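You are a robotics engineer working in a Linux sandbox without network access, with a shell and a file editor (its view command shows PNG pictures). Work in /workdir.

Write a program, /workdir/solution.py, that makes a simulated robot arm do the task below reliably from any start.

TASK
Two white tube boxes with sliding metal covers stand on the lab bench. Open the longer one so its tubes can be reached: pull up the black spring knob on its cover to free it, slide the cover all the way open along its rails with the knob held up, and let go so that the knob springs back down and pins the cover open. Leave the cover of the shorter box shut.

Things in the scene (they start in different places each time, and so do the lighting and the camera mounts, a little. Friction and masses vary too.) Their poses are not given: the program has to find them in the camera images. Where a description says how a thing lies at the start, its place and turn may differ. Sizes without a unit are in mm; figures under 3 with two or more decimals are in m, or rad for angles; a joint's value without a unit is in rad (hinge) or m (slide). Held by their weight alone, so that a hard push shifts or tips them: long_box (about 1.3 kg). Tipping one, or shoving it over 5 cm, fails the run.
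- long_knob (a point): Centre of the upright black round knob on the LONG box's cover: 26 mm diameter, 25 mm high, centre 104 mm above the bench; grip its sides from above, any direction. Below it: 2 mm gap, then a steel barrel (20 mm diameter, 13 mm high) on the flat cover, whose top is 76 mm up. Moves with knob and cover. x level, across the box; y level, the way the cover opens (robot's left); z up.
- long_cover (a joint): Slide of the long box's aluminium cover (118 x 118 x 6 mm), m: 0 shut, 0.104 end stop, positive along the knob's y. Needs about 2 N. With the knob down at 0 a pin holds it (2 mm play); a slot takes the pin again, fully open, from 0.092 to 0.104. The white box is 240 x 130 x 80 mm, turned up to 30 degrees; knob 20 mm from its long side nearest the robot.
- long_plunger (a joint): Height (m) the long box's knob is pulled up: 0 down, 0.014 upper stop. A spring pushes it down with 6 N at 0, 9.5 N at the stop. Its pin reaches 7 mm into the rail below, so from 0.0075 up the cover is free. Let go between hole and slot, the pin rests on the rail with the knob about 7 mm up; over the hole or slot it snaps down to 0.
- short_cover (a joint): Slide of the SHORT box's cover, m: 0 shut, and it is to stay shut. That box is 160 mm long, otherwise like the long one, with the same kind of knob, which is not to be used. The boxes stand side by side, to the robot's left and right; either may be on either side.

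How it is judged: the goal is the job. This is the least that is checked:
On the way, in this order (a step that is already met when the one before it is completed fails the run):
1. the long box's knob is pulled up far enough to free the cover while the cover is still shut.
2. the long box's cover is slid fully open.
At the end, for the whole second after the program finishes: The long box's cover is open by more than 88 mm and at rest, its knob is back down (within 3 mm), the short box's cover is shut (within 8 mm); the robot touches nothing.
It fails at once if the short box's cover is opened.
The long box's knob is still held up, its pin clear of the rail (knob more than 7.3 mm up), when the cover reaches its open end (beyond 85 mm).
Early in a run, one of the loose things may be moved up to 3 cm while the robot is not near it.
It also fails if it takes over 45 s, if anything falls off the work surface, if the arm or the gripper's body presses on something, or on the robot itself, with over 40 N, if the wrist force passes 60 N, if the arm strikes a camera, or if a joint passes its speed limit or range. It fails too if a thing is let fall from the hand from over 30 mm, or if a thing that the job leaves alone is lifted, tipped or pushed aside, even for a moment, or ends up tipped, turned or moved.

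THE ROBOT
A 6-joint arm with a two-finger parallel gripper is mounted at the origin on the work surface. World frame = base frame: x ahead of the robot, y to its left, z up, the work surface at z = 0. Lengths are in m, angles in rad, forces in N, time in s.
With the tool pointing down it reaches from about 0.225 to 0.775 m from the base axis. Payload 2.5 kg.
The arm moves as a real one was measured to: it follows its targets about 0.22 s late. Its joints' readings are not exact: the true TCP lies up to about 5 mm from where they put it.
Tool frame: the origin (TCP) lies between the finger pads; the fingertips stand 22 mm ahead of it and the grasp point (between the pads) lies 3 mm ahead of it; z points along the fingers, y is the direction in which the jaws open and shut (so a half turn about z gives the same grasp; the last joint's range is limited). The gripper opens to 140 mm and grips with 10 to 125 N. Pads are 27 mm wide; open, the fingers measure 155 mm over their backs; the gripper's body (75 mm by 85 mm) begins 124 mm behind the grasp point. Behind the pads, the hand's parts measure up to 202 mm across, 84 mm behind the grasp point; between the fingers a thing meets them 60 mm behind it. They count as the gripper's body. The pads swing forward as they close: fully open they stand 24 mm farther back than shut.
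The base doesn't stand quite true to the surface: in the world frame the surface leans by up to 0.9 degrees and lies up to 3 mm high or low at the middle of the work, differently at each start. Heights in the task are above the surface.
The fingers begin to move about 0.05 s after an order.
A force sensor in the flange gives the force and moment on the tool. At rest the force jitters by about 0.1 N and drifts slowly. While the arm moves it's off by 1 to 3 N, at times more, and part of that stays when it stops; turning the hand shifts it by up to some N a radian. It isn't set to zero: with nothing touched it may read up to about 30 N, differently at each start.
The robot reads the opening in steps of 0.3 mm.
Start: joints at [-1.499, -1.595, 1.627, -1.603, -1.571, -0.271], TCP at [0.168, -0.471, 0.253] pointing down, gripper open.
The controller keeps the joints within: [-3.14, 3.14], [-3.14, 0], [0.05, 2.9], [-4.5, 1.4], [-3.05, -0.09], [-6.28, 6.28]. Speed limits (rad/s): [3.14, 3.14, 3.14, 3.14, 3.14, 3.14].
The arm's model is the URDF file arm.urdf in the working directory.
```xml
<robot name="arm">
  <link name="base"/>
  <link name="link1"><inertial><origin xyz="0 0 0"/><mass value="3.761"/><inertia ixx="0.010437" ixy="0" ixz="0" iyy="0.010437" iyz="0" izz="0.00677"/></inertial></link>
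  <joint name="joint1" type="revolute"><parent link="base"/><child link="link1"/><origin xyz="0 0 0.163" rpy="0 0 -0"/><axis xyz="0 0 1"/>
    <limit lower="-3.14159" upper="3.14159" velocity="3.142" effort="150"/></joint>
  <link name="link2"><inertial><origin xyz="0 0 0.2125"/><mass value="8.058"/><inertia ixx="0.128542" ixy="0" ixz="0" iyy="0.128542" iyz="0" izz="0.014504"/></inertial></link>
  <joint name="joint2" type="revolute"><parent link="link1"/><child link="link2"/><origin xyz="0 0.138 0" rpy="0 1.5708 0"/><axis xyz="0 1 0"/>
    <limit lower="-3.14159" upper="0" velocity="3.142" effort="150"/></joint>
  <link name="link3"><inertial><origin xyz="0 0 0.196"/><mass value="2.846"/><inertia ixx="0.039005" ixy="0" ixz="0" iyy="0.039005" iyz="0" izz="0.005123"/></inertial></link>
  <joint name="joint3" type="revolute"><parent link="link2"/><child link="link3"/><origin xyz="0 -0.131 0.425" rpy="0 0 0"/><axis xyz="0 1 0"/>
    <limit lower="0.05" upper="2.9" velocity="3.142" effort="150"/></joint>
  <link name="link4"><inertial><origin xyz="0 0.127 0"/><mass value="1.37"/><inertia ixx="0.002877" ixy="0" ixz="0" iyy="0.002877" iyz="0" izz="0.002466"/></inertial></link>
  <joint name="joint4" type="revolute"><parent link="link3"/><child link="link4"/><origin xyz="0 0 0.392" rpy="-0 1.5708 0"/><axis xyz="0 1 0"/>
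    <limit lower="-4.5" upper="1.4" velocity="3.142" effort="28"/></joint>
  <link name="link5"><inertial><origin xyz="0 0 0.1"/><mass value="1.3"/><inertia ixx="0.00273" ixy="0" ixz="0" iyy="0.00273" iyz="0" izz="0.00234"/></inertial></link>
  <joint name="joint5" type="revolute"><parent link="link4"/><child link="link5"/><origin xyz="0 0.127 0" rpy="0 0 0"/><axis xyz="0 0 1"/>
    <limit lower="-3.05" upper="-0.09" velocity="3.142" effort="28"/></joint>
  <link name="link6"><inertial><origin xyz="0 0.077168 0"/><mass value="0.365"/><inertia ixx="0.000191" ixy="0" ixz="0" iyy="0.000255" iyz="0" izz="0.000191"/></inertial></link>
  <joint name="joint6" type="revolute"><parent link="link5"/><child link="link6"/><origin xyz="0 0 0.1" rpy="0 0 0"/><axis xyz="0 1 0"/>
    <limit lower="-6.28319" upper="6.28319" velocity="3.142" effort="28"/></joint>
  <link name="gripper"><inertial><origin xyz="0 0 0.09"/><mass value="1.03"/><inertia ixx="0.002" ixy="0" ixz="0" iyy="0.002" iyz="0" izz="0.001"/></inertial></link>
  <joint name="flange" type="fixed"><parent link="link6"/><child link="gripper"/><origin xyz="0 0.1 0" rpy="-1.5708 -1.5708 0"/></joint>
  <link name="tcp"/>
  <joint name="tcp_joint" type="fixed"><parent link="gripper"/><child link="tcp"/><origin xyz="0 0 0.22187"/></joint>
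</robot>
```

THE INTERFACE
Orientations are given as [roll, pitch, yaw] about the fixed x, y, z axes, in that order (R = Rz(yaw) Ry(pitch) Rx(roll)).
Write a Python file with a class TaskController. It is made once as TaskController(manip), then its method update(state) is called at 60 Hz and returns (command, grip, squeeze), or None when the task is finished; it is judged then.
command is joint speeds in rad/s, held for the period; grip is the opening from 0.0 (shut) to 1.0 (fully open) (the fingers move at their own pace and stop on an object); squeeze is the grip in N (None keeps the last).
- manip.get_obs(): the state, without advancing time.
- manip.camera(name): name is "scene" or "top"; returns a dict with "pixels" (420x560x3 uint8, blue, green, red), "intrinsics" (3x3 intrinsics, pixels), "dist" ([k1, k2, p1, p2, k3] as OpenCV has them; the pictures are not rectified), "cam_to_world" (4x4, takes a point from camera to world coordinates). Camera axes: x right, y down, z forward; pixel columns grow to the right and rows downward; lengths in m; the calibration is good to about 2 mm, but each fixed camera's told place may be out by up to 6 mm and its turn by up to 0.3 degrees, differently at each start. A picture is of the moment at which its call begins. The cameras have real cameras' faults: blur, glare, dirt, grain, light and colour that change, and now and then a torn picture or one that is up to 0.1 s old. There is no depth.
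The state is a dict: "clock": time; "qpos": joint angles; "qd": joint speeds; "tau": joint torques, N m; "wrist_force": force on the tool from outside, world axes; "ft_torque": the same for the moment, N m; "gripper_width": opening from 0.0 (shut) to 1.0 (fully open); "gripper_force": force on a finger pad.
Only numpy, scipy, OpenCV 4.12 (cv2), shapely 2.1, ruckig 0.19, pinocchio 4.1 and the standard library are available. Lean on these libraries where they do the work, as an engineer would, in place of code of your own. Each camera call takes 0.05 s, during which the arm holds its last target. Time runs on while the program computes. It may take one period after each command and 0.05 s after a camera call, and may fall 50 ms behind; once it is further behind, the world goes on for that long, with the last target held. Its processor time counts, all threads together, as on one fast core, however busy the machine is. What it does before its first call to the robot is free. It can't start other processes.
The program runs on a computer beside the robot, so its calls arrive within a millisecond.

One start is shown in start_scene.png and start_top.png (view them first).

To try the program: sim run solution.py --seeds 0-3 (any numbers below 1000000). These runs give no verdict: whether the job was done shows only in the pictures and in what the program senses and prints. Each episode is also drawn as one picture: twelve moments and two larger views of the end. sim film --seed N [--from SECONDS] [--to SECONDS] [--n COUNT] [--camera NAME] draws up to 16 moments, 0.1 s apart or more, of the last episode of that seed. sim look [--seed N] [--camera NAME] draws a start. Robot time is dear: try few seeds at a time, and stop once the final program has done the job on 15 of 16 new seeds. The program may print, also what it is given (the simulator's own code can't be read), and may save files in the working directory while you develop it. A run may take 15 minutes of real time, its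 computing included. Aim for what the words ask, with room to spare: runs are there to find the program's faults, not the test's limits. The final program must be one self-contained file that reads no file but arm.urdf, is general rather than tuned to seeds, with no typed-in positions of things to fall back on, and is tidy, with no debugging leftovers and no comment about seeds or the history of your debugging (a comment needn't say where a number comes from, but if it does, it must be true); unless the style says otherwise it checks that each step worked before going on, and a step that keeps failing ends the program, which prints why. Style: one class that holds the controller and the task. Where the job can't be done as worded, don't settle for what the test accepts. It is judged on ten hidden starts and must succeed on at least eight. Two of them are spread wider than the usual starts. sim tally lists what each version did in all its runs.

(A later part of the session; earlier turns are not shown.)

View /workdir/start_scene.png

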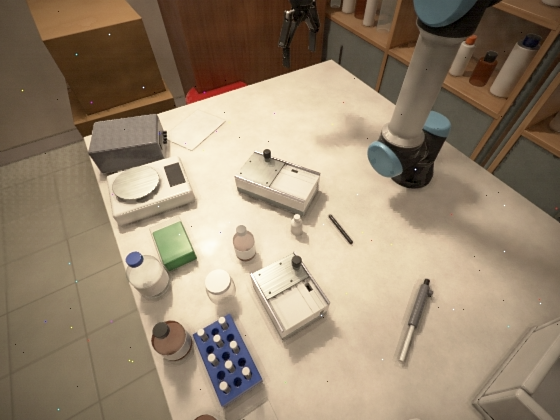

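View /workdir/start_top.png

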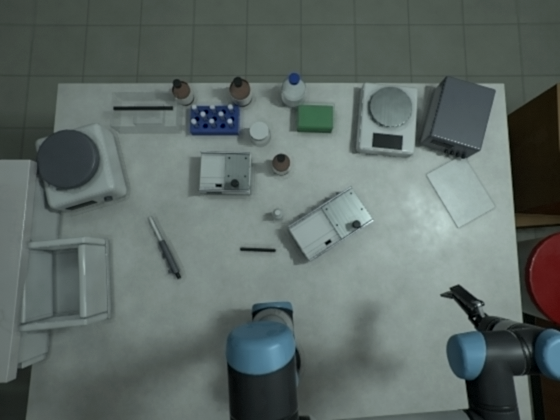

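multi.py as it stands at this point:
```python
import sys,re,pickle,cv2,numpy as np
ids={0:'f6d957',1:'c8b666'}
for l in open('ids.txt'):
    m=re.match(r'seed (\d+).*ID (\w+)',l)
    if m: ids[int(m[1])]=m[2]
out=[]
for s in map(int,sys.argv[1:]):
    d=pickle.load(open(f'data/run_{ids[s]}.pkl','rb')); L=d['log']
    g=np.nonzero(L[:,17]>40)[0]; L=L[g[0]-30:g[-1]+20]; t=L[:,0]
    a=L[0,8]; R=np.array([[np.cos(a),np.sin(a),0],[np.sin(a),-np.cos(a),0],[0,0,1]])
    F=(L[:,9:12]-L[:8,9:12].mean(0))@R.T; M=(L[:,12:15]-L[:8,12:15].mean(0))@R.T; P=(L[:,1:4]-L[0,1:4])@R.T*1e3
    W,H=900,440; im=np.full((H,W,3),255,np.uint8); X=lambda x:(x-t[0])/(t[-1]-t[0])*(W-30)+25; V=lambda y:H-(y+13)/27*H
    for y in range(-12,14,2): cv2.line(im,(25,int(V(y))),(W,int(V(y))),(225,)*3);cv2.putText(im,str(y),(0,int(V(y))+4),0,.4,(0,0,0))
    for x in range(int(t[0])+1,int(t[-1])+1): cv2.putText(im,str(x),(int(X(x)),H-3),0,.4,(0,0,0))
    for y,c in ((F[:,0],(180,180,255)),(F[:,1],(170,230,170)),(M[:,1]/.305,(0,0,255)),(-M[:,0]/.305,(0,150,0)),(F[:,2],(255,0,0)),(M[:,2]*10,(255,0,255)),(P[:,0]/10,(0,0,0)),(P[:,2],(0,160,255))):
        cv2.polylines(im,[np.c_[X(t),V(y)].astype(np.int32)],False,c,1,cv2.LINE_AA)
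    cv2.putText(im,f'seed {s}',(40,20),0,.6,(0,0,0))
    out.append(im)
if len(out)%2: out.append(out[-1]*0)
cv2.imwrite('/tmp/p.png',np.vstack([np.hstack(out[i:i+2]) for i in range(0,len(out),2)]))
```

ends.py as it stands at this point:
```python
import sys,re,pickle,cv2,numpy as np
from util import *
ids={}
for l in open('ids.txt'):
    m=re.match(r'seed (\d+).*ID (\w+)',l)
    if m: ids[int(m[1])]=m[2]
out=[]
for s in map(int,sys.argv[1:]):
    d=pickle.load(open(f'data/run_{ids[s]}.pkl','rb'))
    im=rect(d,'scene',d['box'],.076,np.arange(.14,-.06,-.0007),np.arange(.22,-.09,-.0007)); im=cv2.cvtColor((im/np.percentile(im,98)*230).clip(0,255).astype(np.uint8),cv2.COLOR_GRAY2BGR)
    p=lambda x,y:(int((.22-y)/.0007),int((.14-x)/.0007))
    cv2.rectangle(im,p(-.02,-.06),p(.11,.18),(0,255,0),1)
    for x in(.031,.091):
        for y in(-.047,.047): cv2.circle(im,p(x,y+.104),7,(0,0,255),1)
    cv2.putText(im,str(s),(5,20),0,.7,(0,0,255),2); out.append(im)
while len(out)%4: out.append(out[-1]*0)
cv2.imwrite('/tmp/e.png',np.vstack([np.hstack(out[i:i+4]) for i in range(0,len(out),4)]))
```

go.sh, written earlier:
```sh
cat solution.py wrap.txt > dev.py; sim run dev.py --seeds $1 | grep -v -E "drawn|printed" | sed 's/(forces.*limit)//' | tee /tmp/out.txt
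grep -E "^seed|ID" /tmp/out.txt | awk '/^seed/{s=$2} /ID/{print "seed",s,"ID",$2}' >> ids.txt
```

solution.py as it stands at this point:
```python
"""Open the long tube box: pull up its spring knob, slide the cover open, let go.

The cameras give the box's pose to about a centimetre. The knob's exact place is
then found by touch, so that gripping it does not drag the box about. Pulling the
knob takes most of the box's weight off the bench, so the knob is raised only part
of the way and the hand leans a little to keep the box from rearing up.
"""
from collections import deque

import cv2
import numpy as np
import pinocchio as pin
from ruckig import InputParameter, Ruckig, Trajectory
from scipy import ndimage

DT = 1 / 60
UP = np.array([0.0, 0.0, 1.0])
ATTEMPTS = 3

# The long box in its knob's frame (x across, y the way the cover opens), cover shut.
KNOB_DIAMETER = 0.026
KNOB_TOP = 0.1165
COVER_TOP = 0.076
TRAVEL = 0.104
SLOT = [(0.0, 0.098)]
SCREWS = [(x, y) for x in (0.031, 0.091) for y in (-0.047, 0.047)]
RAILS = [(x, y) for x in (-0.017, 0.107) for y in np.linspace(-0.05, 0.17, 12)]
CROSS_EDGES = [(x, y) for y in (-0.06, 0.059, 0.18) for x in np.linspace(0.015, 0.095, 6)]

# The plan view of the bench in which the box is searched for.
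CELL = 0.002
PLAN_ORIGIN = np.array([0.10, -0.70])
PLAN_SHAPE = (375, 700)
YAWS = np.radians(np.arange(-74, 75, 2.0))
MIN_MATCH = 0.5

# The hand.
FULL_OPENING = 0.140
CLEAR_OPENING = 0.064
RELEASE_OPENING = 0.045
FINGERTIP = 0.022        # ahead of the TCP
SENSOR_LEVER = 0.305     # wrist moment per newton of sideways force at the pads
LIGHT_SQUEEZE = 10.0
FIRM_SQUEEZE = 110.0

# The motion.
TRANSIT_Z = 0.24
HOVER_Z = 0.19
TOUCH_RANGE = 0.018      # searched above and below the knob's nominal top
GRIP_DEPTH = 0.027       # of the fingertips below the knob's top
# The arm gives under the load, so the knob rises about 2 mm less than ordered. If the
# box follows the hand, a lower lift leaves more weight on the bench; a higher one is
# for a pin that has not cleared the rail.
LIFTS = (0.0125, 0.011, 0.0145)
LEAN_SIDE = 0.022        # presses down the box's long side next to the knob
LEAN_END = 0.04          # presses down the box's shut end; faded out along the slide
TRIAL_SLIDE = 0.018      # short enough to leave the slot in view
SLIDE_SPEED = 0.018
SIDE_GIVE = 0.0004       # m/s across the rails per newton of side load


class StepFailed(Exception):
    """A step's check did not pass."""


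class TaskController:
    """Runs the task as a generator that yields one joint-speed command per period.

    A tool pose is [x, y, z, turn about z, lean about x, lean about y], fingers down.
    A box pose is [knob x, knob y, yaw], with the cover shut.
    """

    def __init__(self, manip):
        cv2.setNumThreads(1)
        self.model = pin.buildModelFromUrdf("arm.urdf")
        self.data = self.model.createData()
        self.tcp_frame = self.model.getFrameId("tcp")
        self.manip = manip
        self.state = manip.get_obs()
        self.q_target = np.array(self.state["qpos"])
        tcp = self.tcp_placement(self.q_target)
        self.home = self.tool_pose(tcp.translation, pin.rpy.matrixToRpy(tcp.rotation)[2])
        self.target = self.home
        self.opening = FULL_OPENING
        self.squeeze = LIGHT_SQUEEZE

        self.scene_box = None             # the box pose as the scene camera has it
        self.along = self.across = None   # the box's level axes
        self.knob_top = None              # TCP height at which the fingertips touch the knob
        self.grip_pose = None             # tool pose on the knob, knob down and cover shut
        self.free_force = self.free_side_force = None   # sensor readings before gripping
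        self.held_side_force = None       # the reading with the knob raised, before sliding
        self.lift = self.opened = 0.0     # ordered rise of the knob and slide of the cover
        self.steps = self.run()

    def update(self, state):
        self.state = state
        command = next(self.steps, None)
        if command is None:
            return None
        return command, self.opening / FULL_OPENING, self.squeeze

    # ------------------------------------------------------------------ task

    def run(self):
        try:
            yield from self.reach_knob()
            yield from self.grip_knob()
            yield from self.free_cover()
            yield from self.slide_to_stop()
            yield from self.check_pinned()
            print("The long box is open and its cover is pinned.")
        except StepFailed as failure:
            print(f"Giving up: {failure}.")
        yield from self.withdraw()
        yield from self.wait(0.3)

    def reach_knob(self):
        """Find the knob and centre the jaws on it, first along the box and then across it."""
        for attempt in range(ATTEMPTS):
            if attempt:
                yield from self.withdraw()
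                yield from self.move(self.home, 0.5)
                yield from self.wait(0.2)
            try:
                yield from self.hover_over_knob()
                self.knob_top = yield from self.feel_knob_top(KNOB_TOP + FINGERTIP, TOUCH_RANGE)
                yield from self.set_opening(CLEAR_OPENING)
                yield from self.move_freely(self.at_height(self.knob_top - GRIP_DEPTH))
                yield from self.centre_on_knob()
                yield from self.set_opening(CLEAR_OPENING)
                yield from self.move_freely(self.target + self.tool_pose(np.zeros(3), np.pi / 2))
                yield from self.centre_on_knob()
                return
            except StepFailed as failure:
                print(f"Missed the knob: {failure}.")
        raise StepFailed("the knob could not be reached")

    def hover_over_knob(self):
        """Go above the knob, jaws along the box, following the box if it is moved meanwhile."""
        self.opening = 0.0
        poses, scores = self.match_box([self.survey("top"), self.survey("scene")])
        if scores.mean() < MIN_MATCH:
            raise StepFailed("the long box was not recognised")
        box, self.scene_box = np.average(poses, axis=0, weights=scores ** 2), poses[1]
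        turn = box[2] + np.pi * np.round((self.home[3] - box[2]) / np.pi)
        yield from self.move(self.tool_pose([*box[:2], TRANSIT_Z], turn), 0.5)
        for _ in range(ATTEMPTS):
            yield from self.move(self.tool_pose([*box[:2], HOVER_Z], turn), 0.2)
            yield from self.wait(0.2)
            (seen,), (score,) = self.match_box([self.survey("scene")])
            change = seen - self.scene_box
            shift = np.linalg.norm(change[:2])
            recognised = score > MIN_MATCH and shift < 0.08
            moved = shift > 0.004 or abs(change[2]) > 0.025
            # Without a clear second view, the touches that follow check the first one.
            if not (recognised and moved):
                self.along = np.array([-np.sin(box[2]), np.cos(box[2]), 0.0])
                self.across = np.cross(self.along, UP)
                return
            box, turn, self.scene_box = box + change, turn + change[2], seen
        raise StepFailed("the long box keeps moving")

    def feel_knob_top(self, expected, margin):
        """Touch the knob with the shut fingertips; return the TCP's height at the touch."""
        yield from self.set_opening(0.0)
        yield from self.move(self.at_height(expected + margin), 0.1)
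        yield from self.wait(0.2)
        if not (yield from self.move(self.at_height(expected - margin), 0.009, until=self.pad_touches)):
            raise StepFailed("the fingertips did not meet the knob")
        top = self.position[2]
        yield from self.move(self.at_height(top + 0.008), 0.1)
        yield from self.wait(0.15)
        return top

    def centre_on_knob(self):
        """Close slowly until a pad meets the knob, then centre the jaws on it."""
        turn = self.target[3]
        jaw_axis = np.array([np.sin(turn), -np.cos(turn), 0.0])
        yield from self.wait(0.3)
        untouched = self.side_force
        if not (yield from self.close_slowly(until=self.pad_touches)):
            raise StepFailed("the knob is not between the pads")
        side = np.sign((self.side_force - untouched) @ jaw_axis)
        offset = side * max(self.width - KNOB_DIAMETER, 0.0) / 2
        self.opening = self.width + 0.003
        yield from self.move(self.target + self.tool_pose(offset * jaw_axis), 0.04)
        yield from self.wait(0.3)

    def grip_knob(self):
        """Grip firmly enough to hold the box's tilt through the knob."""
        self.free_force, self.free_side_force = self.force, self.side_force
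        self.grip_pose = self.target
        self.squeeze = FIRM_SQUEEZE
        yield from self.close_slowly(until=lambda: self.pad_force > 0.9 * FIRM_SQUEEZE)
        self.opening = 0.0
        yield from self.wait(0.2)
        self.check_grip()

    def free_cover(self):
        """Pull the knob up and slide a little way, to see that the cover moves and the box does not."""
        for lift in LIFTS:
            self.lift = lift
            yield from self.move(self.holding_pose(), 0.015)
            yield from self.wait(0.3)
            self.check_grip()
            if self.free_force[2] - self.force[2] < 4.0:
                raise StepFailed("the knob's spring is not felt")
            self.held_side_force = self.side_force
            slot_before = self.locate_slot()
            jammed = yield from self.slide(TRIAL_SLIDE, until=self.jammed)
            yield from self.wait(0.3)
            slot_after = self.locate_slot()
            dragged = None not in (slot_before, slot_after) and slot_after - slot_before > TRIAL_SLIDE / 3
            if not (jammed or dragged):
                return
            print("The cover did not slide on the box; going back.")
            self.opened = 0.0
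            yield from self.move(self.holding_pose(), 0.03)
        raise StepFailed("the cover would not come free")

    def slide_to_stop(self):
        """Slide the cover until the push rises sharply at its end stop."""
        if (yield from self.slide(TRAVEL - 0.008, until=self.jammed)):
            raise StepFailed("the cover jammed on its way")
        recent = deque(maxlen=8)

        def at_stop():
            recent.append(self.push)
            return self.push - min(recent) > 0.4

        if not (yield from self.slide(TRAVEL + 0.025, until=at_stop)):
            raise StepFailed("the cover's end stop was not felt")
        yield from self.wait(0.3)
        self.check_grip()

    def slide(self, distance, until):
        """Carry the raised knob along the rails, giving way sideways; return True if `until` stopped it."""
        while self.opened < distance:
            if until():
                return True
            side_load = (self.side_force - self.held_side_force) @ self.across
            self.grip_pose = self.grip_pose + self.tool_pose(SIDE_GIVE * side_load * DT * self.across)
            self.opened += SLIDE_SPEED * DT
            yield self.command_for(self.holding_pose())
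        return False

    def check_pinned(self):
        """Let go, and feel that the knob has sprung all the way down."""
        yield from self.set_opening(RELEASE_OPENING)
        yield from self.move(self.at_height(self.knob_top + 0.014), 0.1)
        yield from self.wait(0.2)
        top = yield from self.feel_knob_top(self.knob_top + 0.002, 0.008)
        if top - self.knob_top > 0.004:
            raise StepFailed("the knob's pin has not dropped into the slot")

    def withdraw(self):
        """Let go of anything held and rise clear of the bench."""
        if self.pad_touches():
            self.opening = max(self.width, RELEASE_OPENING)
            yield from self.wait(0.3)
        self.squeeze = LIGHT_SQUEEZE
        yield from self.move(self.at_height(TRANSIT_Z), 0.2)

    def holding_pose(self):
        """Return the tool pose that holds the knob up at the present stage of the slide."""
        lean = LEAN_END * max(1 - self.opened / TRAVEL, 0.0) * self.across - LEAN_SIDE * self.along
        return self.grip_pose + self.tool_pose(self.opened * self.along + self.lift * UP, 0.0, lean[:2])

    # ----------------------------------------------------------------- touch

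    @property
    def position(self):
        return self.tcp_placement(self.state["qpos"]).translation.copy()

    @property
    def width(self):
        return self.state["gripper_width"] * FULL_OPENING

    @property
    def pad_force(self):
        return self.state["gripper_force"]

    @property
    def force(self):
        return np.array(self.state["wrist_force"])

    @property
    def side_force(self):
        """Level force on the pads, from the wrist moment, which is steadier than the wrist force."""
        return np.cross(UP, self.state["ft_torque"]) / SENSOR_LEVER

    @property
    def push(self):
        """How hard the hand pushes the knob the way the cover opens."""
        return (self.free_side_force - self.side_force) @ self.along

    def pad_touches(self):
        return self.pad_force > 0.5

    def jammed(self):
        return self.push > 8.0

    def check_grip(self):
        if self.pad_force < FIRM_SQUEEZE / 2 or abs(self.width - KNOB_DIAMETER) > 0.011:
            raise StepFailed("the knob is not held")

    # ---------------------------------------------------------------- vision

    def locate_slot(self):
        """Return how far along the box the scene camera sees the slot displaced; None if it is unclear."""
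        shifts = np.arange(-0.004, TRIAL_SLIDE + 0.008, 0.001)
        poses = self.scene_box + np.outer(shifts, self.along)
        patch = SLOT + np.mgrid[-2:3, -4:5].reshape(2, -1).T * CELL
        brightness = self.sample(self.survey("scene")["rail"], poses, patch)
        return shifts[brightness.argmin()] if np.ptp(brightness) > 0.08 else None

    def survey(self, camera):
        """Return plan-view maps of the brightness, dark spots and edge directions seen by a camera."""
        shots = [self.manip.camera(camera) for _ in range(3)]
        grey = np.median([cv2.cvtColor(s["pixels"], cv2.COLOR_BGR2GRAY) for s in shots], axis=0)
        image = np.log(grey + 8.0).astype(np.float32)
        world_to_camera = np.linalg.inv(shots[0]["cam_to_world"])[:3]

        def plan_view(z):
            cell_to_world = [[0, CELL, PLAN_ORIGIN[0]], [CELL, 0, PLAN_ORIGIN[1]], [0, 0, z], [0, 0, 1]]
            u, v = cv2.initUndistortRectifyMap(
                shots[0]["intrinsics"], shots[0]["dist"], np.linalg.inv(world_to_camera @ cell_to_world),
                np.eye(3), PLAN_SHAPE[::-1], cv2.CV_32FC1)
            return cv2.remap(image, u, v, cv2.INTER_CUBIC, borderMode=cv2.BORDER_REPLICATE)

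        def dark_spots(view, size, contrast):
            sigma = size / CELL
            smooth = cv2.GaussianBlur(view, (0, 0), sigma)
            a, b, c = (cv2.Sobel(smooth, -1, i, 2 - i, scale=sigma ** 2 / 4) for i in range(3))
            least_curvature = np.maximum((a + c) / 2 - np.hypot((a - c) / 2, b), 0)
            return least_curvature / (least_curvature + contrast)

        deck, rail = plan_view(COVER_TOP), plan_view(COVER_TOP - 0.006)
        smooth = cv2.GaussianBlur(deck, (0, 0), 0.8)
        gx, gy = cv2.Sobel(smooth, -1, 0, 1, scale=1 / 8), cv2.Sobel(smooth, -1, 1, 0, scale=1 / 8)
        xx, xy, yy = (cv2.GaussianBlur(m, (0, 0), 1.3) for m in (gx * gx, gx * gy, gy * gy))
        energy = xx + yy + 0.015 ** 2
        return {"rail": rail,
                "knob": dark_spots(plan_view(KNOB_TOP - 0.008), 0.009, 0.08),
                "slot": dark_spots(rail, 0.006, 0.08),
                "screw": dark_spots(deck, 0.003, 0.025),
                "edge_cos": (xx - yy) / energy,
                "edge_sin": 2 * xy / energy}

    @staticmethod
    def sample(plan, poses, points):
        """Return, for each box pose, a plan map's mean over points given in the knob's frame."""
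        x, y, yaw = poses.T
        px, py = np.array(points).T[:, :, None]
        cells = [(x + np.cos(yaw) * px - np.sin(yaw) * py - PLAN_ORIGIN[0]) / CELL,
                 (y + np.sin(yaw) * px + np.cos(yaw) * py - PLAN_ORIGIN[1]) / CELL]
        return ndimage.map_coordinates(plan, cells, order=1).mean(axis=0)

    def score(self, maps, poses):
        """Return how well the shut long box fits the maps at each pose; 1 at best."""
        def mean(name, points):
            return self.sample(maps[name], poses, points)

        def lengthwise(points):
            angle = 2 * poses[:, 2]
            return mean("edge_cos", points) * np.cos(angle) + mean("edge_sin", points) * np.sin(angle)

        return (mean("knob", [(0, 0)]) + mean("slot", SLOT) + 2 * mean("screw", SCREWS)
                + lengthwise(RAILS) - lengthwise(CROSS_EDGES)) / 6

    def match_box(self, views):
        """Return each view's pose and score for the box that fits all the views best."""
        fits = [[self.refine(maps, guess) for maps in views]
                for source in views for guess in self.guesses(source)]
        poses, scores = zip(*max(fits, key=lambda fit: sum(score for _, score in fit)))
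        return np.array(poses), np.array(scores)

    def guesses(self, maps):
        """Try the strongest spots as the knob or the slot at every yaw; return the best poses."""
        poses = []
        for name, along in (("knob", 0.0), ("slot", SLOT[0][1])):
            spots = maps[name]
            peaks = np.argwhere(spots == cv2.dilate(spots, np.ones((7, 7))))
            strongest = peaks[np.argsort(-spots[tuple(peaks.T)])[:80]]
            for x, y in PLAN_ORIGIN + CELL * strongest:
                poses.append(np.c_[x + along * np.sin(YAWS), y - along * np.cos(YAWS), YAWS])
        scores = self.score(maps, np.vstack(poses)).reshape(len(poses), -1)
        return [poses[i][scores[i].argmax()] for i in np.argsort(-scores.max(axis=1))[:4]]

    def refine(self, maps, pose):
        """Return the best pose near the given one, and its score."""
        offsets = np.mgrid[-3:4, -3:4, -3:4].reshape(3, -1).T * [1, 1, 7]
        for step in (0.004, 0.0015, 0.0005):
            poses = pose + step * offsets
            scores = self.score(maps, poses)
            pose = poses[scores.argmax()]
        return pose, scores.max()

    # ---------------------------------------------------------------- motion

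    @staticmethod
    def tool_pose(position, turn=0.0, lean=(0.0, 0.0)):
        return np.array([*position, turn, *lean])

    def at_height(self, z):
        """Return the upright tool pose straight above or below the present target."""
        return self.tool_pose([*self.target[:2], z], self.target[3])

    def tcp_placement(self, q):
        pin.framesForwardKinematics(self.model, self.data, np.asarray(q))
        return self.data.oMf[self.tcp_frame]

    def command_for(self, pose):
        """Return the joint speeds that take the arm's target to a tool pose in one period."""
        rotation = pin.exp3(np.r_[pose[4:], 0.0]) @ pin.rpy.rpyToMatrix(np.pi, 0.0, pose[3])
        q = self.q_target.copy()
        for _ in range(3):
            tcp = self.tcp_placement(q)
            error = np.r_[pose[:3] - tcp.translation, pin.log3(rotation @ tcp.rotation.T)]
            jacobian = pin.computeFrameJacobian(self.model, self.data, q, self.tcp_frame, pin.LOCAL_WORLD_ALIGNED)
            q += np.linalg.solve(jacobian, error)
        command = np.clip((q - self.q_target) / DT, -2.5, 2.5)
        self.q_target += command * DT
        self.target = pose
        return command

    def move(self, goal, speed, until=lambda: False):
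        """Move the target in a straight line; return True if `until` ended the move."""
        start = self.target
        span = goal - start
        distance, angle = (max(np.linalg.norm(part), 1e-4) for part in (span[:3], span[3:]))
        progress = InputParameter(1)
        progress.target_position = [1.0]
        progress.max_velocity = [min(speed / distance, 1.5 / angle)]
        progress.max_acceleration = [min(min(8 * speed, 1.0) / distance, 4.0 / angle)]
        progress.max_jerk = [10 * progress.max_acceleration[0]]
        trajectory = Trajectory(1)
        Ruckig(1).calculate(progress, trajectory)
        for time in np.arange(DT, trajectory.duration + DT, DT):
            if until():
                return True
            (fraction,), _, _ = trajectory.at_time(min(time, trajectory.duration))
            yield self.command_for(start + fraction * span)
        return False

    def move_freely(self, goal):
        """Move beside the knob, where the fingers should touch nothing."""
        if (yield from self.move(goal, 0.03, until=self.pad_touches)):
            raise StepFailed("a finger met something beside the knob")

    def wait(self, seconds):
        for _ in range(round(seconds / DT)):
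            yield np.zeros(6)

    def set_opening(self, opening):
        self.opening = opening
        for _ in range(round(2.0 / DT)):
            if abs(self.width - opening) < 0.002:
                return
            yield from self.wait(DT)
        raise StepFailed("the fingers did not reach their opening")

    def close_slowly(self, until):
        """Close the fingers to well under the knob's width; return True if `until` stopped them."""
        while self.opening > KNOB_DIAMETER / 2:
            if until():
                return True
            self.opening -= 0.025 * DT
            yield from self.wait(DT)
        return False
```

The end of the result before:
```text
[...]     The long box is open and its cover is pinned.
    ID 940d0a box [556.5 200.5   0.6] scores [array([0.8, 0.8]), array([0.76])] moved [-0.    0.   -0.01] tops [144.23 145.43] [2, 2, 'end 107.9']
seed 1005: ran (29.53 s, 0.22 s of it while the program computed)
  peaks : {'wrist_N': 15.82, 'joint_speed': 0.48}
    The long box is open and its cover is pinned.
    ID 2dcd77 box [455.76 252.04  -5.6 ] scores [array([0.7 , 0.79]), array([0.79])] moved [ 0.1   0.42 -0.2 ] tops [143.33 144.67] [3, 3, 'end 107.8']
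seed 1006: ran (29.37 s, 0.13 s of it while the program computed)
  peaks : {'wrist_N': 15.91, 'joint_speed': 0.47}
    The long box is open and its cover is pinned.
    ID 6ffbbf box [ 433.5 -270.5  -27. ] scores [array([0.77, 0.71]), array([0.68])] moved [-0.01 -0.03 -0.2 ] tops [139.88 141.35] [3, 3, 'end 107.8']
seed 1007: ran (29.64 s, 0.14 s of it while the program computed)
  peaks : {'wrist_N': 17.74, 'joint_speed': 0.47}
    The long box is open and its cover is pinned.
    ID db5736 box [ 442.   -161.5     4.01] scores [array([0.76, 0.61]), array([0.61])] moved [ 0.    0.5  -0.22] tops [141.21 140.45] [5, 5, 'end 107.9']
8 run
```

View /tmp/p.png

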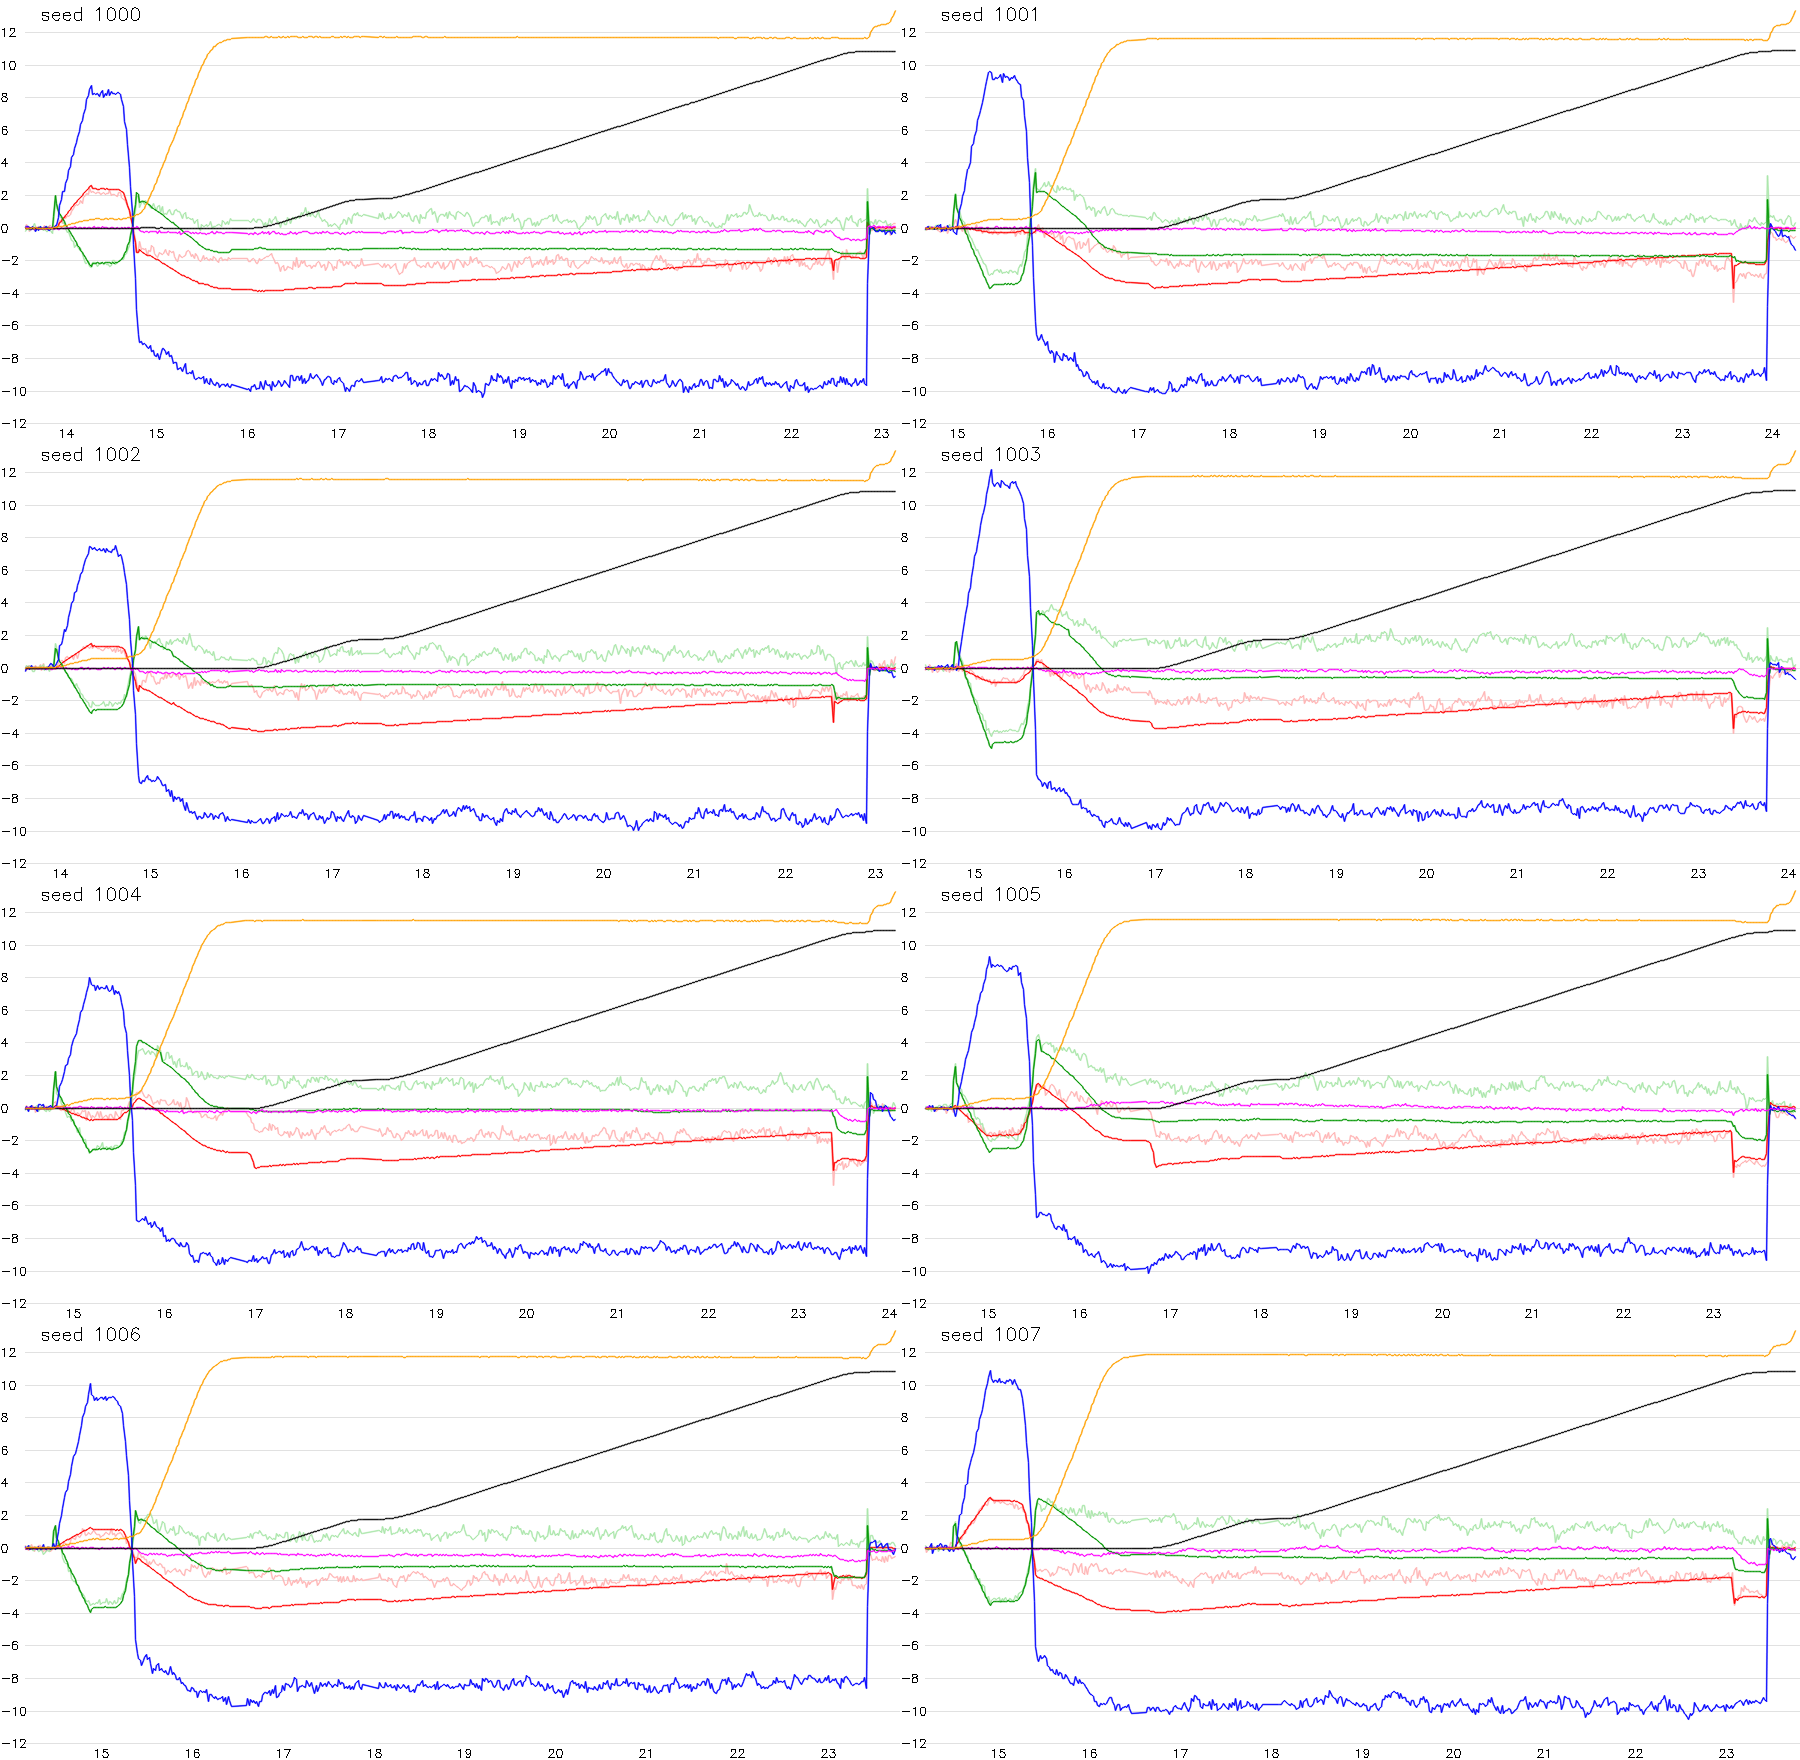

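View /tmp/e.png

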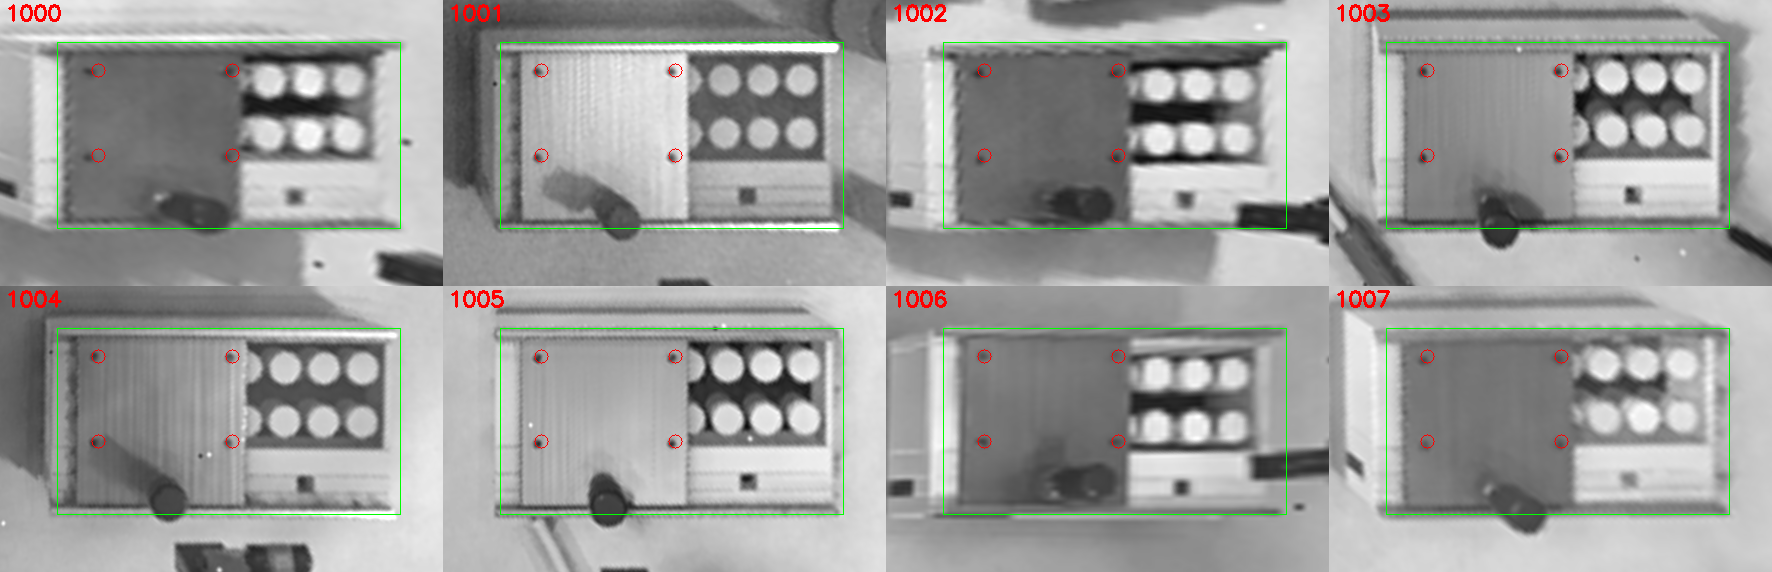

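```bash
cd /workdir; python3 - <<'E'
import glob,pickle,numpy as np
np.set_printoptions(precision=2,suppress=True)
for f in sorted(glob.glob('data/run_*.pkl')):
    L=pickle.load(open(f,'rb'))['log']; g=np.nonzero(L[:,17]>40)[0]; c=np.nonzero(L[:g[0],17]<0.01)[0][-1]
    a=L[c,8]; j=np.array([np.sin(a),-np.cos(a),0])
    F=L[:,9:12]@j; M=np.cross([0,0,1],L[:,12:15])@j/.305
    f0=F[c-10:c].mean(); m0=M[c-10:c].mean()
    d=(F-f0-M+m0)[g[0]+130:g[-1]-30]; d=np.convolve(d,np.ones(30)/30,'valid')
    print(f[9:15],'bias after release %.2f'%(F[g[-1]+5:g[-1]+10].mean()-f0),'single-sample sd %.2f'%F[c-10:c].std(),'wander during slide %.2f'%np.ptp(d))
E
```

```text
0f09c3 bias after release 0.51 single-sample sd 0.12 wander during slide 0.59
186243 bias after release -0.42 single-sample sd 0.11 wander during slide 0.47
2dcd77 bias after release 0.10 single-sample sd 0.09 wander during slide 0.52
40b1b2 bias after release 0.44 single-sample sd 0.10 wander during slide 0.52
4dac61 bias after release 0.01 single-sample sd 0.13 wander during slide 0.51
501569 bias after release 0.00 single-sample sd 0.12 wander during slide 0.52
6f144b bias after release 0.54 single-sample sd 0.08 wander during slide 0.58
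6ffbbf bias after release 0.61 single-sample sd 0.10 wander during slide 0.47
71fc77 bias after release 0.14 single-sample sd 0.11 wander during slide 0.51
89c8d9 bias after release 0.50 single-sample sd 0.10 wander during slide 0.46
940d0a bias after release 0.06 single-sample sd 0.14 wander during slide 0.49
c8b666 bias after release 0.48 single-sample sd 0.13 wander during slide 0.95
d0a8ba bias after release 0.18 single-sample sd 0.08 wander during slide 0.75
db5736 bias after release 0.42 single-sample sd 0.10 wander during slide 0.53
f3f3a4 bias after release 0.26 single-sample sd 0.11 wander during slide 0.31
f6d957 bias after release 0.12 single-sample sd 0.11 wander during slide 0.83
f94d28 bias after release 0.45 single-sample sd 0.09 wander during slide 0.46
fce75a bias after release -0.12 single-sample sd 0.09 wander during slide 0.55
```

```bash
cd /workdir; python3 - <<'E'
s=open('solution.py').read()
def rep(a,b):
    global s
    assert s.count(a)==1,a
    s=s.replace(a,b)
rep("        self.held_side_force = None       # the reading with the knob raised, before sliding\n","")
rep("            self.held_side_force = self.side_force\n","")
rep("(self.side_force - self.held_side_force) @ self.across","(self.force - self.free_force) @ self.across")
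open('solution.py','w').write(s)
E
bash go.sh 2000-2007; python3 multi.py $(seq 2000 2007); python3 ends.py $(seq 2000 2007)
```

View /tmp/p.png

View /tmp/e.png

```text
seed 2000: ran (28.58 s, 0.13 s of it while the program computed)
  peaks : {'wrist_N': 14.74, 'joint_speed': 0.47}
    The long box is open and its cover is pinned.
    ID fd7467 box [ 466.5 -305.5  -14.2] scores [array([0.79, 0.56]), array([0.57])] moved [ 0.29  0.41 -0.2 ] tops [148.57 147.04] [6, 6, 'end 108.2']
seed 2001: ran (28.82 s, 0.22 s of it while the program computed)
  peaks : {'wrist_N': 10.68, 'joint_speed': 0.67}
    The long box is open and its cover is pinned.
    ID acbc72 box [ 472.5  -421.     33.59] scores [array([0.78, 0.61]), array([0.61])] moved [-0.07 -0.11 -0.18] tops [145.86 144.45] [0, -4, 'end 107.1']
seed 2002: ran (28.93 s, 0.2 s of it while the program computed)
  peaks : {'wrist_N': 15.66, 'joint_speed': 0.47}
    The long box is open and its cover is pinned.
    ID 2e4227 box [ 416.67 -311.73  -37.6 ] scores [array([0.69, 0.57]), array([0.57])] moved [0. 0. 0.] tops [144.66 144.02] [10, 10, 'end 108.2']
seed 2003: ran (30.29 s, 0.24 s of it while the program computed)
  peaks : {'wrist_N': 18.41, 'joint_speed': 0.79}
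    The long box is open and its cover is pinned.
    ID 9e6fc9 box [456.5  60.5  23.8] scores [array([0.79, 0.75]), array([0.76])] moved [0. 0. 0.] tops [138.96 138.05] [2, 2, 'end 107.9']
seed 2004: ran (29.32 s, 0.23 s of it while the program computed)
  peaks : {'wrist_N': 13.54, 'joint_speed': 0.77}
    The long box is open and its cover is pinned.
    ID 409c16 box [ 551.21 -215.36   23.61] scores [array([0.78, 0.72]), array([0.7])] moved [-0.71  1.36 -0.82] tops [143.77 143.88] [4, 4, 'end 107.8']
seed 2005: ran (29.37 s, 0.23 s of it while the program computed)
  peaks : {'wrist_N': 12.77, 'joint_speed': 0.47}
    The long box is open and its cover is pinned.
    ID 57096d box [605.21  65.91  16.81] scores [array([0.77, 0.78]), array([0.76])] moved [ 0.29  1.59 -0.82] tops [144.07 144.94] [2, 2, 'end 107.3']
seed 2006: ran (30.37 s, 0.19 s of it while the program computed)
  peaks : {'wrist_N': 14.27, 'joint_speed': 0.47}
    The long box is open and its cover is pinned.
    ID ede2ea box [532.49 210.8  -15.2 ] scores [array([0.77, 0.73]), array([0.71])] moved [0.23 0.   0.21] tops [139.42 139.53] [3, 3, 'end 107.9']
seed 2007: ran (29.46 s, 0.23 s of it while the program computed)
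  peaks : {'wrist_N': 15.98, 'joint_speed': 0.69}
    The long box is open and its cover is pinned.
    ID b62636 box [ 435.46 -281.58   25.4 ] scores [array([0.79, 0.48]), array([0.45])] moved [0. 0. 0.] tops [139.87 140.3 ] [2, 1, 'end 107.3']
8 run
```

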